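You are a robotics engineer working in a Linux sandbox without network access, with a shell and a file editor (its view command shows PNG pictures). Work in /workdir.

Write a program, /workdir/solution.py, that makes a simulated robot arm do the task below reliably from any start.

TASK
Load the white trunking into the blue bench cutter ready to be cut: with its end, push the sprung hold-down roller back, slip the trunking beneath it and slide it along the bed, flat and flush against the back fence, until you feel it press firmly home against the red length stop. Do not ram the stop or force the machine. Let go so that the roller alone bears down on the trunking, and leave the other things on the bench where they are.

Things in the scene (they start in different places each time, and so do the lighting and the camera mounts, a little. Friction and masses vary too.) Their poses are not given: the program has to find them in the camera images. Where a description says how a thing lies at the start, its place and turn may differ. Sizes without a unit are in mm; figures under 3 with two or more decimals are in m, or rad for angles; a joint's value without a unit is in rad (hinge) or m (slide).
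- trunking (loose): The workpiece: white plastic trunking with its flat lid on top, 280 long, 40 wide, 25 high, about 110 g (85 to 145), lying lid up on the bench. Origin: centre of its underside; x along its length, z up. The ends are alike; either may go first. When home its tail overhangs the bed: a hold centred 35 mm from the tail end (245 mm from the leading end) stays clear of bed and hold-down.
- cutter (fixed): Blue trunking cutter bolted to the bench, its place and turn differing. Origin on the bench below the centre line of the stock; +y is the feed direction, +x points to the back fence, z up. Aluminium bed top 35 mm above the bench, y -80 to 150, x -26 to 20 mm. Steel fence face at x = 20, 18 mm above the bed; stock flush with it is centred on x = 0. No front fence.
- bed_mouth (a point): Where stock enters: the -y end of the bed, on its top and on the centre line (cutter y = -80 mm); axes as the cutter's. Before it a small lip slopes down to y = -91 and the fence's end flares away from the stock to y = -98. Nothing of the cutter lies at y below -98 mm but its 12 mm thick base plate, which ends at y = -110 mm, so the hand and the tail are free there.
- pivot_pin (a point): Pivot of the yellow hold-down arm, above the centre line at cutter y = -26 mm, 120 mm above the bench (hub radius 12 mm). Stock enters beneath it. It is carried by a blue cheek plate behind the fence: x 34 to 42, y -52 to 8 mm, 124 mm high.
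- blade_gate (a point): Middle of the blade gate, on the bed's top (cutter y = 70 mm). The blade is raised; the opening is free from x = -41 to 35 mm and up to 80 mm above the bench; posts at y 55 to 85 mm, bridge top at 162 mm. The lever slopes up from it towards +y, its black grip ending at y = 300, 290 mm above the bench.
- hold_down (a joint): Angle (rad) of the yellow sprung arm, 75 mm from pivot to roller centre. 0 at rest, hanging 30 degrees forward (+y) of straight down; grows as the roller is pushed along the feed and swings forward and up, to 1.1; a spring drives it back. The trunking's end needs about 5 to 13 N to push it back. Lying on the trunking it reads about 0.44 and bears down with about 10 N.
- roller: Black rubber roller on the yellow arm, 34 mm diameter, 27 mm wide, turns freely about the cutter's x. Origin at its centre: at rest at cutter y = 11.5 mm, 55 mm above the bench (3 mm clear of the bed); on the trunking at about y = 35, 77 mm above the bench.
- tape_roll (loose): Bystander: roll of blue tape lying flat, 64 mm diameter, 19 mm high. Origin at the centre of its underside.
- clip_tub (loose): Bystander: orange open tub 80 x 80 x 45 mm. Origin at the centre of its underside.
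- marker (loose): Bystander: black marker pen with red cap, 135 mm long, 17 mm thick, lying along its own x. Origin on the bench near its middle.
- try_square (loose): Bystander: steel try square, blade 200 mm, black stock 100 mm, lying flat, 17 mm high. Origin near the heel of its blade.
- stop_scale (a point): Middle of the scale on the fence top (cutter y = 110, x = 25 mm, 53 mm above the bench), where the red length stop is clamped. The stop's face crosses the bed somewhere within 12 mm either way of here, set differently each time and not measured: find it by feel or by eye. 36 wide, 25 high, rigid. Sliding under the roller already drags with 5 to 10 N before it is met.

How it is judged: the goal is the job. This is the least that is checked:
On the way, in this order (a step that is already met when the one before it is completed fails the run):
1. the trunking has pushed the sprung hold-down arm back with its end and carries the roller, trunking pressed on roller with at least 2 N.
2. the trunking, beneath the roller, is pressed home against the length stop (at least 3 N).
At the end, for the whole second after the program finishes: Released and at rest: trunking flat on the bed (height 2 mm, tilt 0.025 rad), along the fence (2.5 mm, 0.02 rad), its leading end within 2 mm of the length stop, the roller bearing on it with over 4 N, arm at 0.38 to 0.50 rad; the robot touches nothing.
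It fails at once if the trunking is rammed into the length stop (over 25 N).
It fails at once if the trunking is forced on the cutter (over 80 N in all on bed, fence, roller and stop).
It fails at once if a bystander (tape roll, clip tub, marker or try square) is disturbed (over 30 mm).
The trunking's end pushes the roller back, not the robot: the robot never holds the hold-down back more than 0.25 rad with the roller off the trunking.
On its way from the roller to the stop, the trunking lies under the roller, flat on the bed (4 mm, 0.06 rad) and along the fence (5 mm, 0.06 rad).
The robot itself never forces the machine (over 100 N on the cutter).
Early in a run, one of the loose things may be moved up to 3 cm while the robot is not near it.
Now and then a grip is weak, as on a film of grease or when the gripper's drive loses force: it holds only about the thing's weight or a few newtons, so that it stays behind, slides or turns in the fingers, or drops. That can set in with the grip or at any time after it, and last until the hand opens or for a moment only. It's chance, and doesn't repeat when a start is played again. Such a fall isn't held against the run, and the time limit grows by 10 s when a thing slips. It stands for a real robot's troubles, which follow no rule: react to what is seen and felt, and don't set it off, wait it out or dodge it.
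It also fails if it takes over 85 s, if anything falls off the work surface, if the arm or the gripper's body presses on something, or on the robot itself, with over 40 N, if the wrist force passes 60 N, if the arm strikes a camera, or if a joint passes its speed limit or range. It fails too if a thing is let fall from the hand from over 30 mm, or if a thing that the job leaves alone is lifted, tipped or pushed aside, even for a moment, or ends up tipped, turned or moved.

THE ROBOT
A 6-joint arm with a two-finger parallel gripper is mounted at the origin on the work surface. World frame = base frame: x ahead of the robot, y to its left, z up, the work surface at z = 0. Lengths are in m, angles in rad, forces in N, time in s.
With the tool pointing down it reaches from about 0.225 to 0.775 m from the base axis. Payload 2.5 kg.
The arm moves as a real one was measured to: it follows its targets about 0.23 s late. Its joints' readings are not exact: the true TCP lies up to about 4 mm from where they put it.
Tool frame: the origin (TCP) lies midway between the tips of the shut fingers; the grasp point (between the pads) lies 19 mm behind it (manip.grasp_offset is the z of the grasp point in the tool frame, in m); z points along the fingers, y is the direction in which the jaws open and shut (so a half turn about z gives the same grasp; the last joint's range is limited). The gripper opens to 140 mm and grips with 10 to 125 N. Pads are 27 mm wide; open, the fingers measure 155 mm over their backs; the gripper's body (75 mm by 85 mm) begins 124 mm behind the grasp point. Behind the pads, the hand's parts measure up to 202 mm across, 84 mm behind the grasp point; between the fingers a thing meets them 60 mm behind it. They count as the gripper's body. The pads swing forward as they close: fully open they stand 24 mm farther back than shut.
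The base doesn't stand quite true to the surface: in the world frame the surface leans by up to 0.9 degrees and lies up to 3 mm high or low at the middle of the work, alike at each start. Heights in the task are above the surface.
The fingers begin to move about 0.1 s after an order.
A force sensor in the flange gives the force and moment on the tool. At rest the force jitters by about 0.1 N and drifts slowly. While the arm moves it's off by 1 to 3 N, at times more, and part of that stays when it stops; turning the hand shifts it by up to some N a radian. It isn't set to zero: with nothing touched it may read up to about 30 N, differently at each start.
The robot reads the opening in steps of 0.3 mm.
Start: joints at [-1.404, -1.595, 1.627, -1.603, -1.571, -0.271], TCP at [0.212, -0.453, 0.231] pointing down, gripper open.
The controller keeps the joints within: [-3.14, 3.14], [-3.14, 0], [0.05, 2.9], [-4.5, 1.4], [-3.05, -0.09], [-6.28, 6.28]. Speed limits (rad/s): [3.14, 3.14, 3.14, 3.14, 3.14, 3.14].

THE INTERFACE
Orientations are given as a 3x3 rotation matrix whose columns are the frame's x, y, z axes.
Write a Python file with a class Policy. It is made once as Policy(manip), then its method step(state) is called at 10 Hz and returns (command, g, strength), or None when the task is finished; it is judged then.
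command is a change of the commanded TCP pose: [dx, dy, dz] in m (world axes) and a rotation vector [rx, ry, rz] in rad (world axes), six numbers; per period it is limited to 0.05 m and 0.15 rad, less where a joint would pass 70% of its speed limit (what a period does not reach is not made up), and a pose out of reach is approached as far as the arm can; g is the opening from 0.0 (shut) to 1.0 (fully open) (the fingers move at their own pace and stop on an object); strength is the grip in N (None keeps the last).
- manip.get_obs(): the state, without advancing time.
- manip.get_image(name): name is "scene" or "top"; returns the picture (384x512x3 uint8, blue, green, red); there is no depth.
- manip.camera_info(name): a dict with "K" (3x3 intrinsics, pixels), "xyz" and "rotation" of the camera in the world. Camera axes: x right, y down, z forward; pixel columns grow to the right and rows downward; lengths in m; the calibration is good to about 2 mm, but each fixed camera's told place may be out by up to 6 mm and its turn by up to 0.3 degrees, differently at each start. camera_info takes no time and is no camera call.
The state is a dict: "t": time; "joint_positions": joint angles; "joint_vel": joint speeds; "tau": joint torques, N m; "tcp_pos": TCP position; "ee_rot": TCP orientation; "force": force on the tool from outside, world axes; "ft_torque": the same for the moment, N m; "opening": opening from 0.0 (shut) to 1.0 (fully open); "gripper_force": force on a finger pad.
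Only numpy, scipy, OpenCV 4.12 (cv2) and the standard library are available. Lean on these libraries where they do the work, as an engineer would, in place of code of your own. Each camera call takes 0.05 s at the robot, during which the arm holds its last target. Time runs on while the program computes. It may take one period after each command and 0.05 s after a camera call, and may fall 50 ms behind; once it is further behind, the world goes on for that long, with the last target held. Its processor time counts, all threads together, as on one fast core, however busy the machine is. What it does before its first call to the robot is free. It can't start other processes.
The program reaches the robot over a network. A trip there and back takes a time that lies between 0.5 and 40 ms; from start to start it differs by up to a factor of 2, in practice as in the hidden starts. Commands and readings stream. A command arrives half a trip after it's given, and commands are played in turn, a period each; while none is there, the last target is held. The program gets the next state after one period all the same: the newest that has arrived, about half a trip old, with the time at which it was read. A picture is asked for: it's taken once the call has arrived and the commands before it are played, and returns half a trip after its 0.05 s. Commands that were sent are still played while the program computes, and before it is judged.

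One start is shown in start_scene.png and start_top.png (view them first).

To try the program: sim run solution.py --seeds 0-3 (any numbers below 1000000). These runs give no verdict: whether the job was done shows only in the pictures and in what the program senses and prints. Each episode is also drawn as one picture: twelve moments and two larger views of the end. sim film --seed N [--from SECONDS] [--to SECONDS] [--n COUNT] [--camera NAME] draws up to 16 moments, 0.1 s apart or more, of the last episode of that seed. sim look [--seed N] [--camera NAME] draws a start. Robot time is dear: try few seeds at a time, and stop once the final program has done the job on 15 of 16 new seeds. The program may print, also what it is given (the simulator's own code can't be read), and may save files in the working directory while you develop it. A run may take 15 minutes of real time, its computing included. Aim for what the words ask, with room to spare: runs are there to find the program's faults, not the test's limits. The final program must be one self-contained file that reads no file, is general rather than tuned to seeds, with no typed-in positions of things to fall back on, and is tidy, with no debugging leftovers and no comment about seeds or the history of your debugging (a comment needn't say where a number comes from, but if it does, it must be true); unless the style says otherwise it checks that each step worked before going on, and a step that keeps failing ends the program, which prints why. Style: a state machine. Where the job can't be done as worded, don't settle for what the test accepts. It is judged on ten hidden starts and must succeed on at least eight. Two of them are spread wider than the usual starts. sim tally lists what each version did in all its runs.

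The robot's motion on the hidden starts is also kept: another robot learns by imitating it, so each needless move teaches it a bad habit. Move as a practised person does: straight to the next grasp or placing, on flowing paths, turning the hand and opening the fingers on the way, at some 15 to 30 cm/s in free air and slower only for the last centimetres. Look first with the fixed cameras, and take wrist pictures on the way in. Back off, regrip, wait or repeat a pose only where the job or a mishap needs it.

View /workdir/start_scene.png

View /workdir/start_top.png

```bash
cd /workdir; ls -la; sim --help; sim run --help; sim look --help; sim film --help; nproc; python3 -V
```

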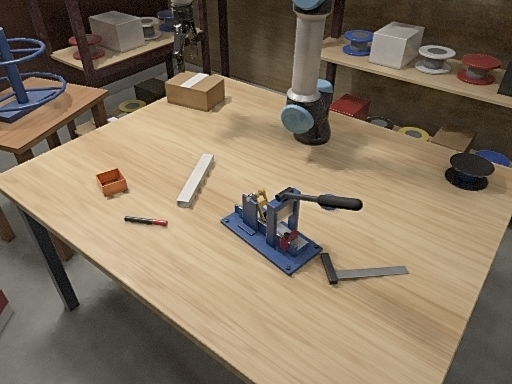

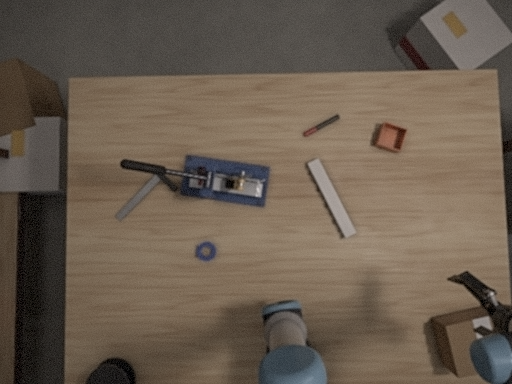

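```text
total 596
drwxr-xr-x  3 agent agent   4096 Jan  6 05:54 .
drwxr-xr-x 23 root  root    4096 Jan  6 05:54 ..
drwxr-xr-x  2 agent agent   4096 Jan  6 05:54 pics
-rw-r--r--  1 agent agent 305420 Jan  1  1970 start_scene.png
-rw-r--r--  1 agent agent 290232 Jan  1  1970 start_top.png
usage: sim [-h] {run,look,film,tally} ...

positional arguments:
  {run,look,film,tally}

options:
  -h, --help            show this help message and exit
usage: sim run [-h] [--seeds SEEDS] [--film] program

positional arguments:
  program

options:
  -h, --help     show this help message and exit
  --seeds SEEDS
  --film
usage: sim look [-h] [--seed SEED] [--camera CAMERA]

options:
  -h, --help       show this help message and exit
  --seed SEED
  --camera CAMERA
usage: sim film [-h] [--seed SEED] [--from START] [--to STOP] [--n N]
                [--camera CAMERA]

options:
  -h, --help       show this help message and exit
  --seed SEED
  --from START
  --to STOP
  --n N
  --camera CAMERA
4
Python 3.13.15
```

```bash
cd /workdir; mkdir -p d; cat > cap.py <<'E'
import numpy as np, cv2, pickle, os, time
class Policy:
    def __init__(s,m):
        s.m=m
    def step(s,st):
        m=s.m
        d={'st':st,'go':m.grasp_offset}
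        for c in('top','scene'):
            d[c]=[m.get_image(c) for _ in range(4)]; d[c+'_i']=m.camera_info(c)
        n=len(os.listdir('/workdir/d'))
        pickle.dump(d,open('/workdir/d/%d.pkl'%time.time_ns(),'wb'))
        print(st,d['top_i'],d['scene_i'],d['go'],[a for a in dir(m) if a[0]!='_'], m.get_obs()['t'])
        return None
E
time sim run cap.py --seeds 0-1; ls d pics; sim look --seed 1
```

```text
seed 0: ran (1.9 s)
  peaks (forces smoothed over 0.04 s; joint_speed as a share of its limit): {'wrist_N': 0.02, 'joint_speed': 0.0}
  printed:
    {'t': 0.0, 'joint_positions': array([-1.404312, -1.594512,  1.627236, -1.6035  , -1.5708  , -0.271344]), 'joint_vel': array([ 0.00035272, -0.00033163, -0.00135828,  0.00028791, -0.00121869,
            0.00015035]), 'tau': array([ 3.27530161e-01, -2.29376719e+01, -2.36892845e+01, -2.63908696e+00,
            1.83867512e-02,  4.94986580e-03]), 'tcp_pos': array([ 0.21197236, -0.45283884,  0.23118694]), 'ee_rot': array([[ 4.23973637e-01, -9.05674530e-01, -6.99089898e-06],
           [-9.05674530e-01, -4.23973637e-01,  1.94370357e-05],
           [-2.05675851e-05, -1.90931158e-06, -1.00000000e+00]]), 'force': array([ 2.74413084,  4.89975365, -8.18319963]), 'ft_torque': array([ 0.15472439, -0.01658053,  0.0432488 ]), 'gripper_force': 0.0, 'opening': 0.9996714285714284} {'K': array([[368.68031275,   0.        , 253.60516591],
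           [  0.        , 368.68031275, 187.40724617],
           [  0.        ,   0.        ,   1.        ]]), 'xyz': array([0.46186476, 0.0990158 , 1.24578795]), 'rotation': array([[ 0.01111029, -0.99660587,  0.08156781],
           [-0.99992189, -0.01154007, -0.00479946],
           [ 0.00572447, -0.08150811, -0.99665624]])} {'K': array([[403.43492026,   0.        , 250.31976242],
           [  0.        , 403.43492026, 195.40127681],
           [  0.        ,   0.        ,   1.        ]]), 'xyz': array([1.31307161, 0.67464078, 0.81864471]), 'rotation': array([[-0.61184398,  0.47446745, -0.63287248],
           [ 0.79093401,  0.37547648, -0.48315712],
           [ 0.0083864 , -0.79617715, -0.60500547]])} -0.0188 ['PlanningError', 'camera_info', 'get_image', 'get_obs', 'grasp_offset'] 0.5917
seed 1: ran (1.88 s)
  peaks (forces smoothed over 0.04 s; joint_speed as a share of its limit): {'wrist_N': 0.02, 'joint_speed': 0.0}
  printed:
    {'t': 0.0, 'joint_positions': array([-1.4043  , -1.594488,  1.6272  , -1.603512, -1.5708  , -0.271296]), 'joint_vel': array([-2.10558132e-04,  6.54423851e-05, -1.23814630e-03,  5.93014104e-04,
            3.48749887e-04,  8.61086486e-04]), 'tau': array([ 3.30176364e-01, -2.29536734e+01, -2.36832449e+01, -2.63727477e+00,
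            3.18712085e-02,  1.14323374e-02]), 'tcp_pos': array([ 0.21198088, -0.45285464,  0.23119428]), 'ee_rot': array([[ 4.23941033e-01, -9.05689793e-01, -3.01365661e-06],
           [-9.05689793e-01, -4.23941033e-01, -4.23116359e-06],
           [ 2.55450898e-06,  4.52320189e-06, -1.00000000e+00]]), 'force': array([ 0.62619892, -4.93806715, -2.11735232]), 'ft_torque': array([0.02171748, 0.00983225, 0.0034429 ]), 'gripper_force': 0.0, 'opening': 0.9996714285714284} {'K': array([[368.68031275,   0.        , 253.60516591],
           [  0.        , 368.68031275, 187.40724617],
           [  0.        ,   0.        ,   1.        ]]), 'xyz': array([0.46105013, 0.1195744 , 1.2275495 ]), 'rotation': array([[ 0.01456334, -0.99628807,  0.08484095],
           [-0.99939217, -0.0171913 , -0.03032739],
           [ 0.03167334, -0.08434771, -0.99593286]])} {'K': array([[403.43492026,   0.        , 250.31976242],
           [  0.        , 403.43492026, 195.40127681],
           [  0.        ,   0.        ,   1.        ]]), 'xyz': array([1.29722674, 0.69539173, 0.81910063]), 'rotation': array([[-0.63311765,  0.48613918, -0.60235433],
           [ 0.77389447,  0.38166517, -0.50539   ],
           [-0.01579221, -0.78613001, -0.61785938]])} -0.0188 ['PlanningError', 'camera_info', 'get_image', 'get_obs', 'grasp_offset'] 0.575
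2 run
d:
1799214933718701177.pkl
1799214934076984052.pkl

pics:
picture: /workdir/pics/look_1.png

real	0m11.779s
user	0m0.056s
sys	0m0.022s
```

```bash
cd /workdir; sim run cap.py --seeds 2-15 | grep -c ran; ls d pics; cat > common.py <<'E'
import pickle,glob,numpy as np,cv2
F=sorted(glob.glob('/workdir/d/*.pkl'))
def load(i): return pickle.load(open(F[i],'rb'))
E
python3 -c "
from common import *
for c in ('top','scene'):
  for k in range(2):
    ims=[load(i)[c][0] for i in range(k*8,k*8+8)]+[np.zeros((384,512,3),np.uint8)]
    cv2.imwrite(f'm_{c}{k}.png',np.vstack([np.hstack(ims[j*3:j*3+3]) for j in range(3)]))
d=load(0);print(np.std(np.array(d['top'],float),0).mean(),np.std(np.array(d['scene'],float),0).mean())
"
```

View /workdir/m_top0.png

View /workdir/m_top1.png

View /workdir/m_scene0.png

```text
14
d:
1799214933718701177.pkl
1799214934076984052.pkl
1799214958920462723.pkl
1799214959462604540.pkl
1799214959475190031.pkl
1799214959532587442.pkl
1799214972722866108.pkl
1799214973597221057.pkl
1799214973600756300.pkl
1799214973617336195.pkl
1799214986326934918.pkl
1799214986840999350.pkl
1799214986938256696.pkl
1799214987190121647.pkl
1799214996361479351.pkl
1799214996799561986.pkl

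pics:
look_1.png
2.9783730924881833 1.8014916099292815
```

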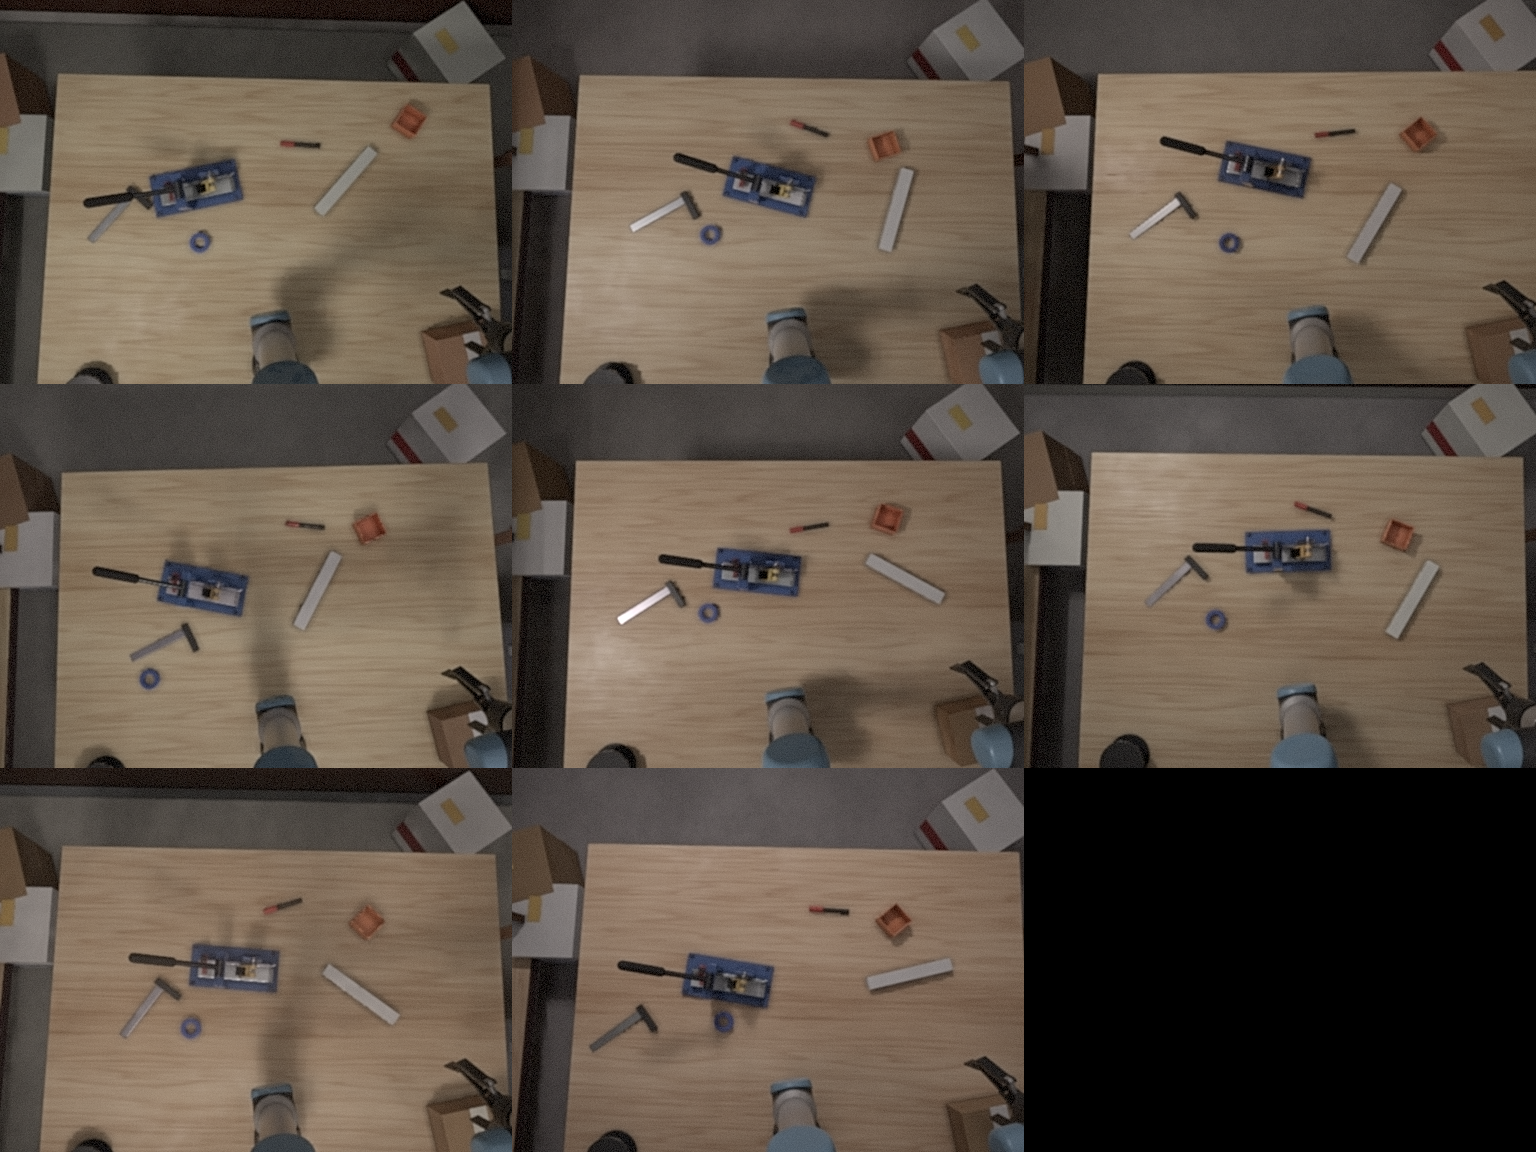

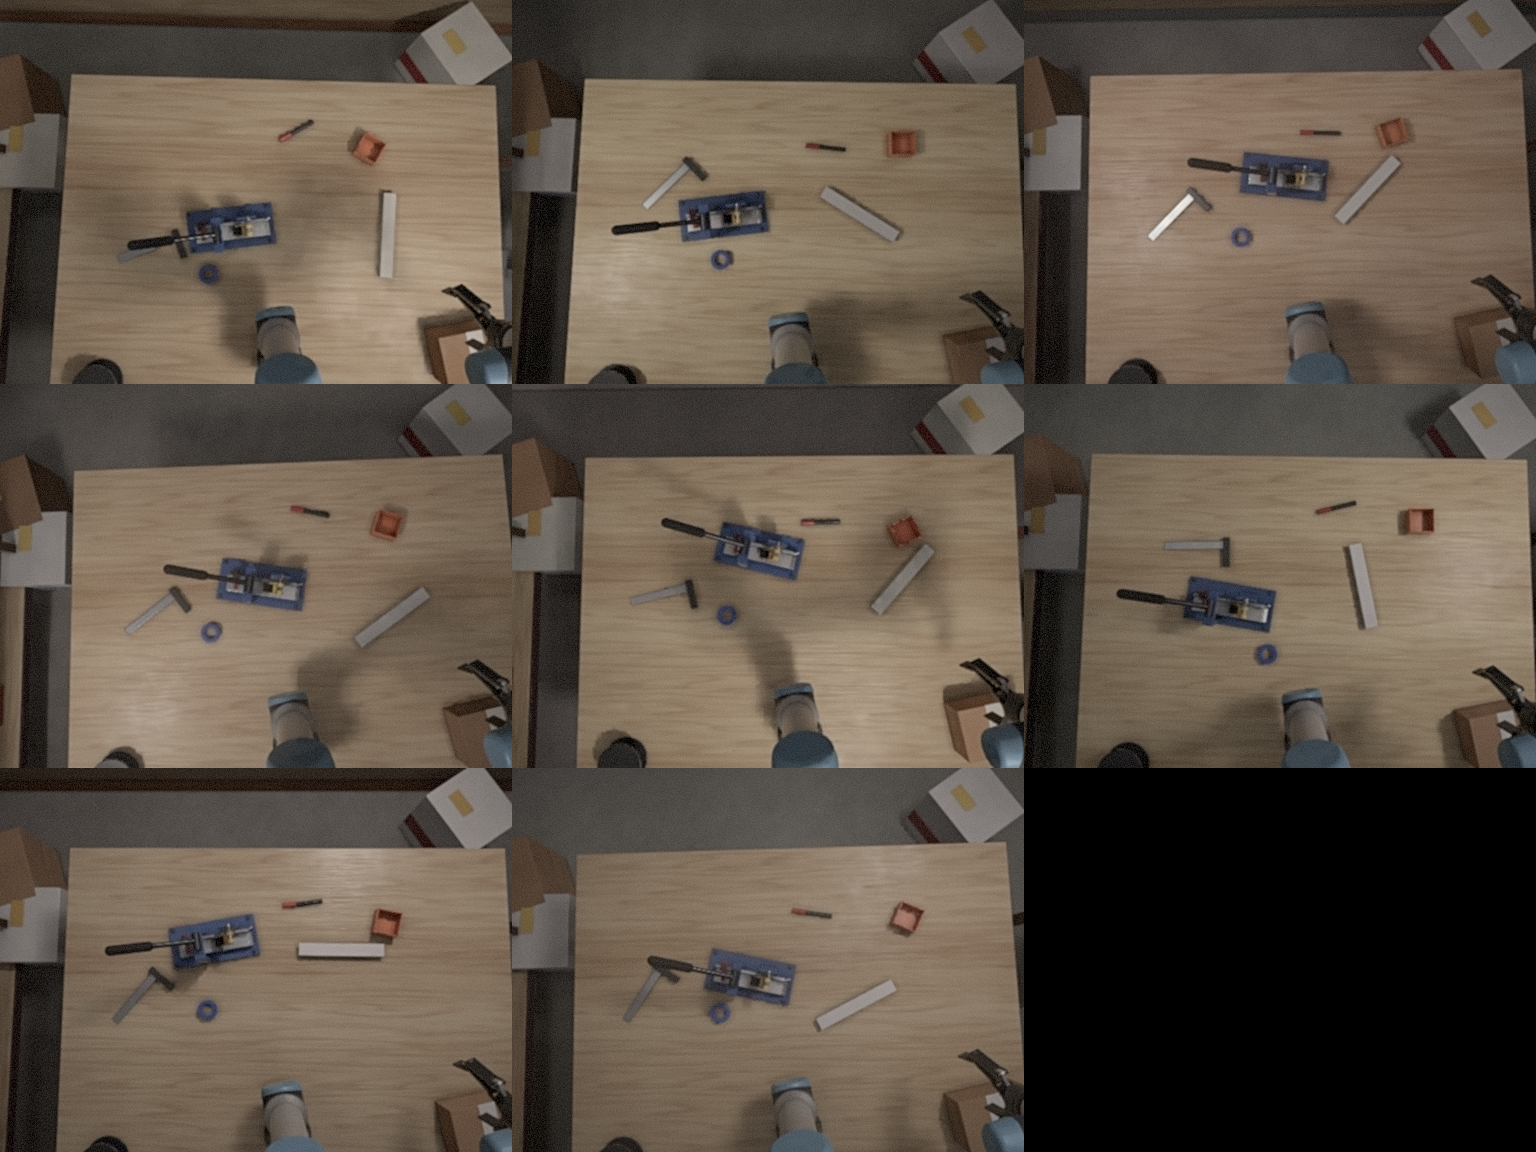

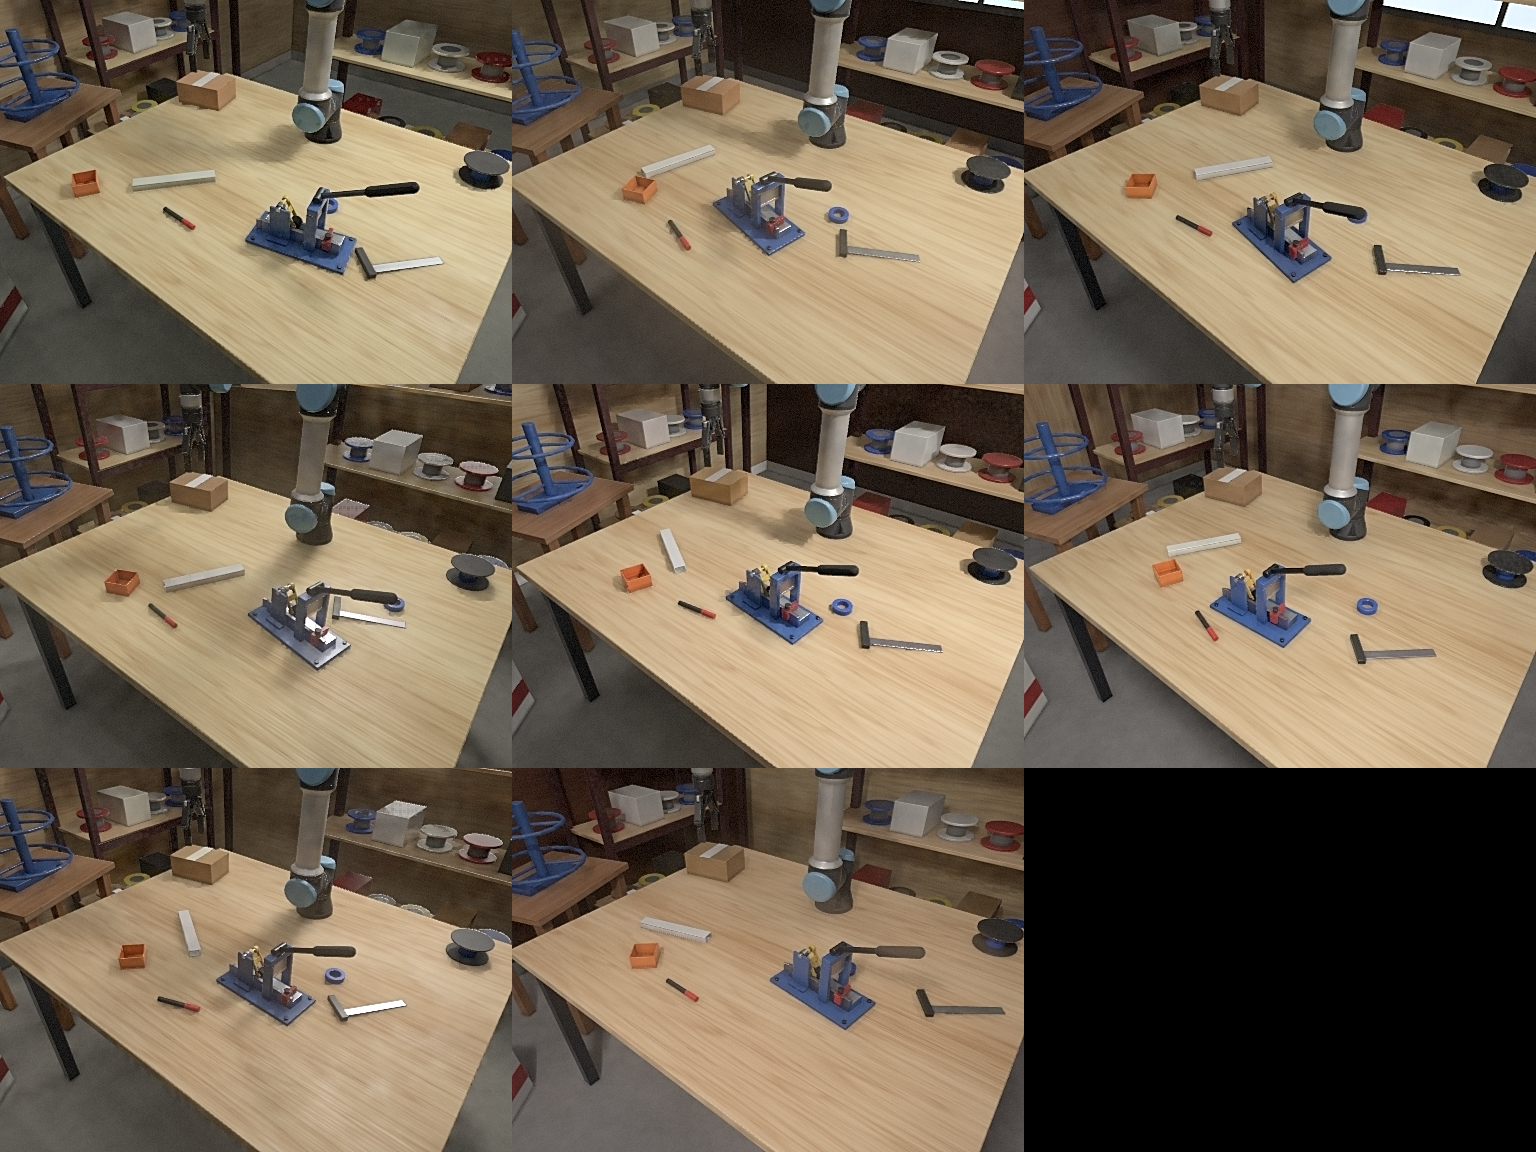

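```bash
cd /workdir; python3 -c "
from common import *
def z(d,c,x,y,w,h,k):
    im=np.mean(d[c],0).astype(np.uint8)
    return cv2.resize(im[y:y+h,x:x+w],None,fx=k,fy=k,interpolation=cv2.INTER_CUBIC)
a=load(0);b=load(5)
cv2.imwrite('z1.png',np.vstack([np.hstack([z(a,'top',140,140,120,90,7),z(a,'scene',240,180,120,96,7)[:630]]),np.hstack([z(b,'top',205,120,120,90,7),z(b,'scene',180,170,120,96,7)[:630]])]))
a=load(3);b=load(4)
cv2.imwrite('z2.png',np.vstack([np.hstack([z(a,'top',260,160,120,90,7),z(a,'scene',140,150,120,96,7)[:630]]),np.hstack([z(b,'top',330,150,120,90,7),z(b,'scene',100,120,120,96,7)[:630]])]))
"
```

View /workdir/z1.png

View /workdir/z2.png

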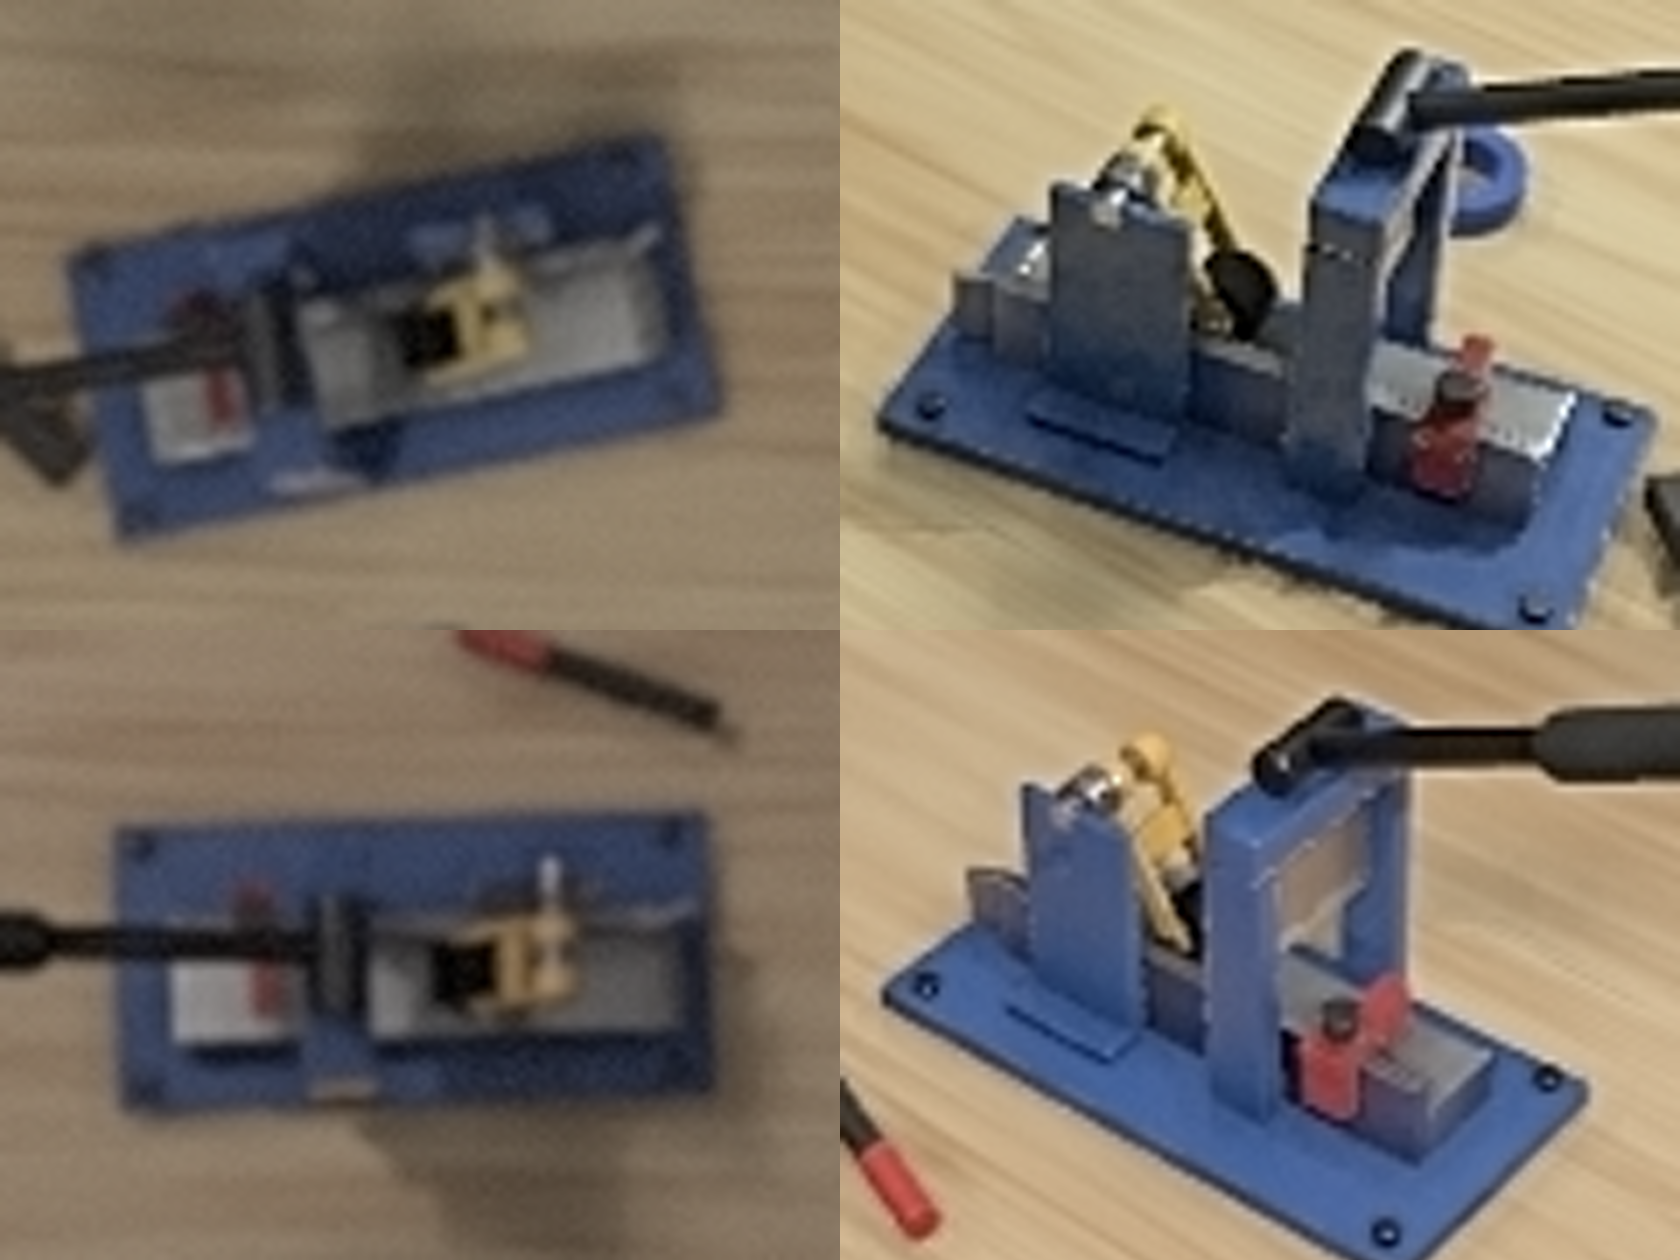

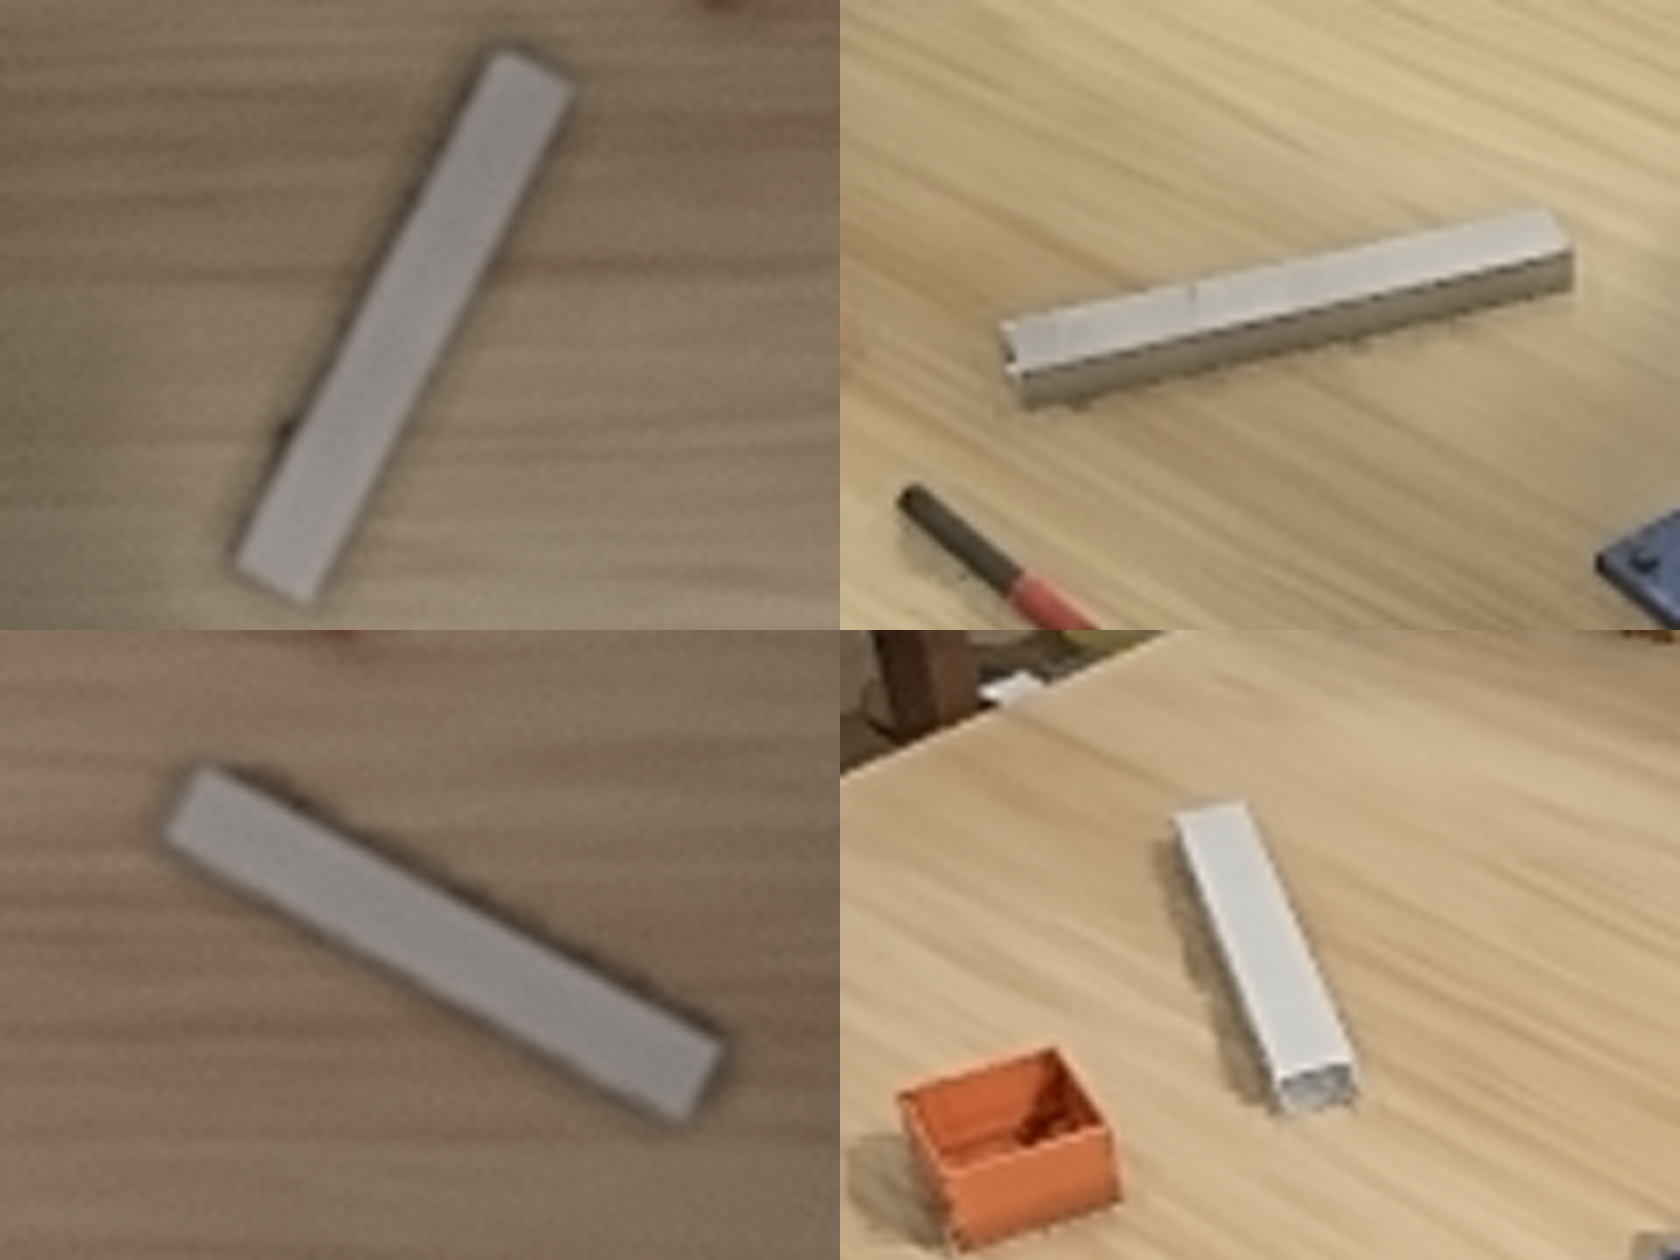

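```bash
cd /workdir; cat > p1.py <<'E'
from common import *
from scipy.optimize import least_squares
def proj(ci,P):
    q=(P-ci['xyz'])@ci['rotation']; return q[...,:2]/q[...,2:]*ci['K'][0,0]+ci['K'][:2,2]
def ortho(im,ci,o,yaw,z,xs,ys):
    X,Y=np.meshgrid(xs,ys); c,s=np.cos(yaw),np.sin(yaw)
    P=np.stack([o[0]+c*X-s*Y,o[1]+s*X+c*Y,0*X+z],-1); uv=proj(ci,P).astype(np.float32)
    return cv2.remap(im,uv[...,0],uv[...,1],cv2.INTER_CUBIC)
res=[];acc={}
for i in range(16):
    d=load(i); im=np.mean(d['top'],0).astype(np.float32); ci=d['top_i']
    xs=np.arange(.2,.95,.001);ys=np.arange(-.2,.65,.001)
    o=ortho(im,ci,(0,0),0,.012,xs,ys)
    b=((o[...,0]-o[...,2])/(o.sum(2)+1)>0.03).astype(np.uint8)
    b=cv2.morphologyEx(b,cv2.MORPH_CLOSE,np.ones((5,5)))
    n,l,st,_=cv2.connectedComponentsWithStats(b); k=1+st[1:,4].argmax()
    (cx,cy),(w,h),a=cv2.minAreaRect(cv2.findNonZero((l==k).astype(np.uint8)))
    if w>h: w,h,a=h,w,a-90
    print(i,round(cx+200),round(cy-200),round(w),round(h),round(a,1))
    if w<135:
      for z in (.012,.035,.06,.12):
        acc.setdefault(z,[]).append(ortho(im,ci,(cx/1e3+.2,cy/1e3-.2),np.radians(a),z,np.arange(-.09,.09,.0004),np.arange(-.17,.17,.0004)))
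out=[]
for z in acc:
    m=np.clip(np.mean(acc[z],0)*1.6,0,255).astype(np.uint8)
    for x in range(0,450,25): m[:8,x]=255; m[421:429,x]=255
    for y in range(0,850,25): m[y,:8]=255
    m[:20,225]=0; m[425,:20]=0
    out.append(m)
cv2.imwrite('z1.png',np.hstack(out))
E
python3 p1.py
```

View /workdir/z1.png

```text
0 561 275 136 289 12.7
1 567 82 138 288 -14.2
2 616 166 133 283 -11.8
3 526 256 138 285 -11.6
4 554 113 136 285 -6.5
5 610 54 138 288 2.6
6 580 146 53 277 0.4
7 480 236 138 285 -7.6
8 421 169 145 287 8.2
9 482 248 134 283 8.0
10 636 81 51 281 -4.6
11 521 98 135 283 -10.1
12 608 135 138 285 -13.6
13 434 267 146 284 -9.1
14 623 249 138 285 10.4
15 501 150 139 282 -12.7
```

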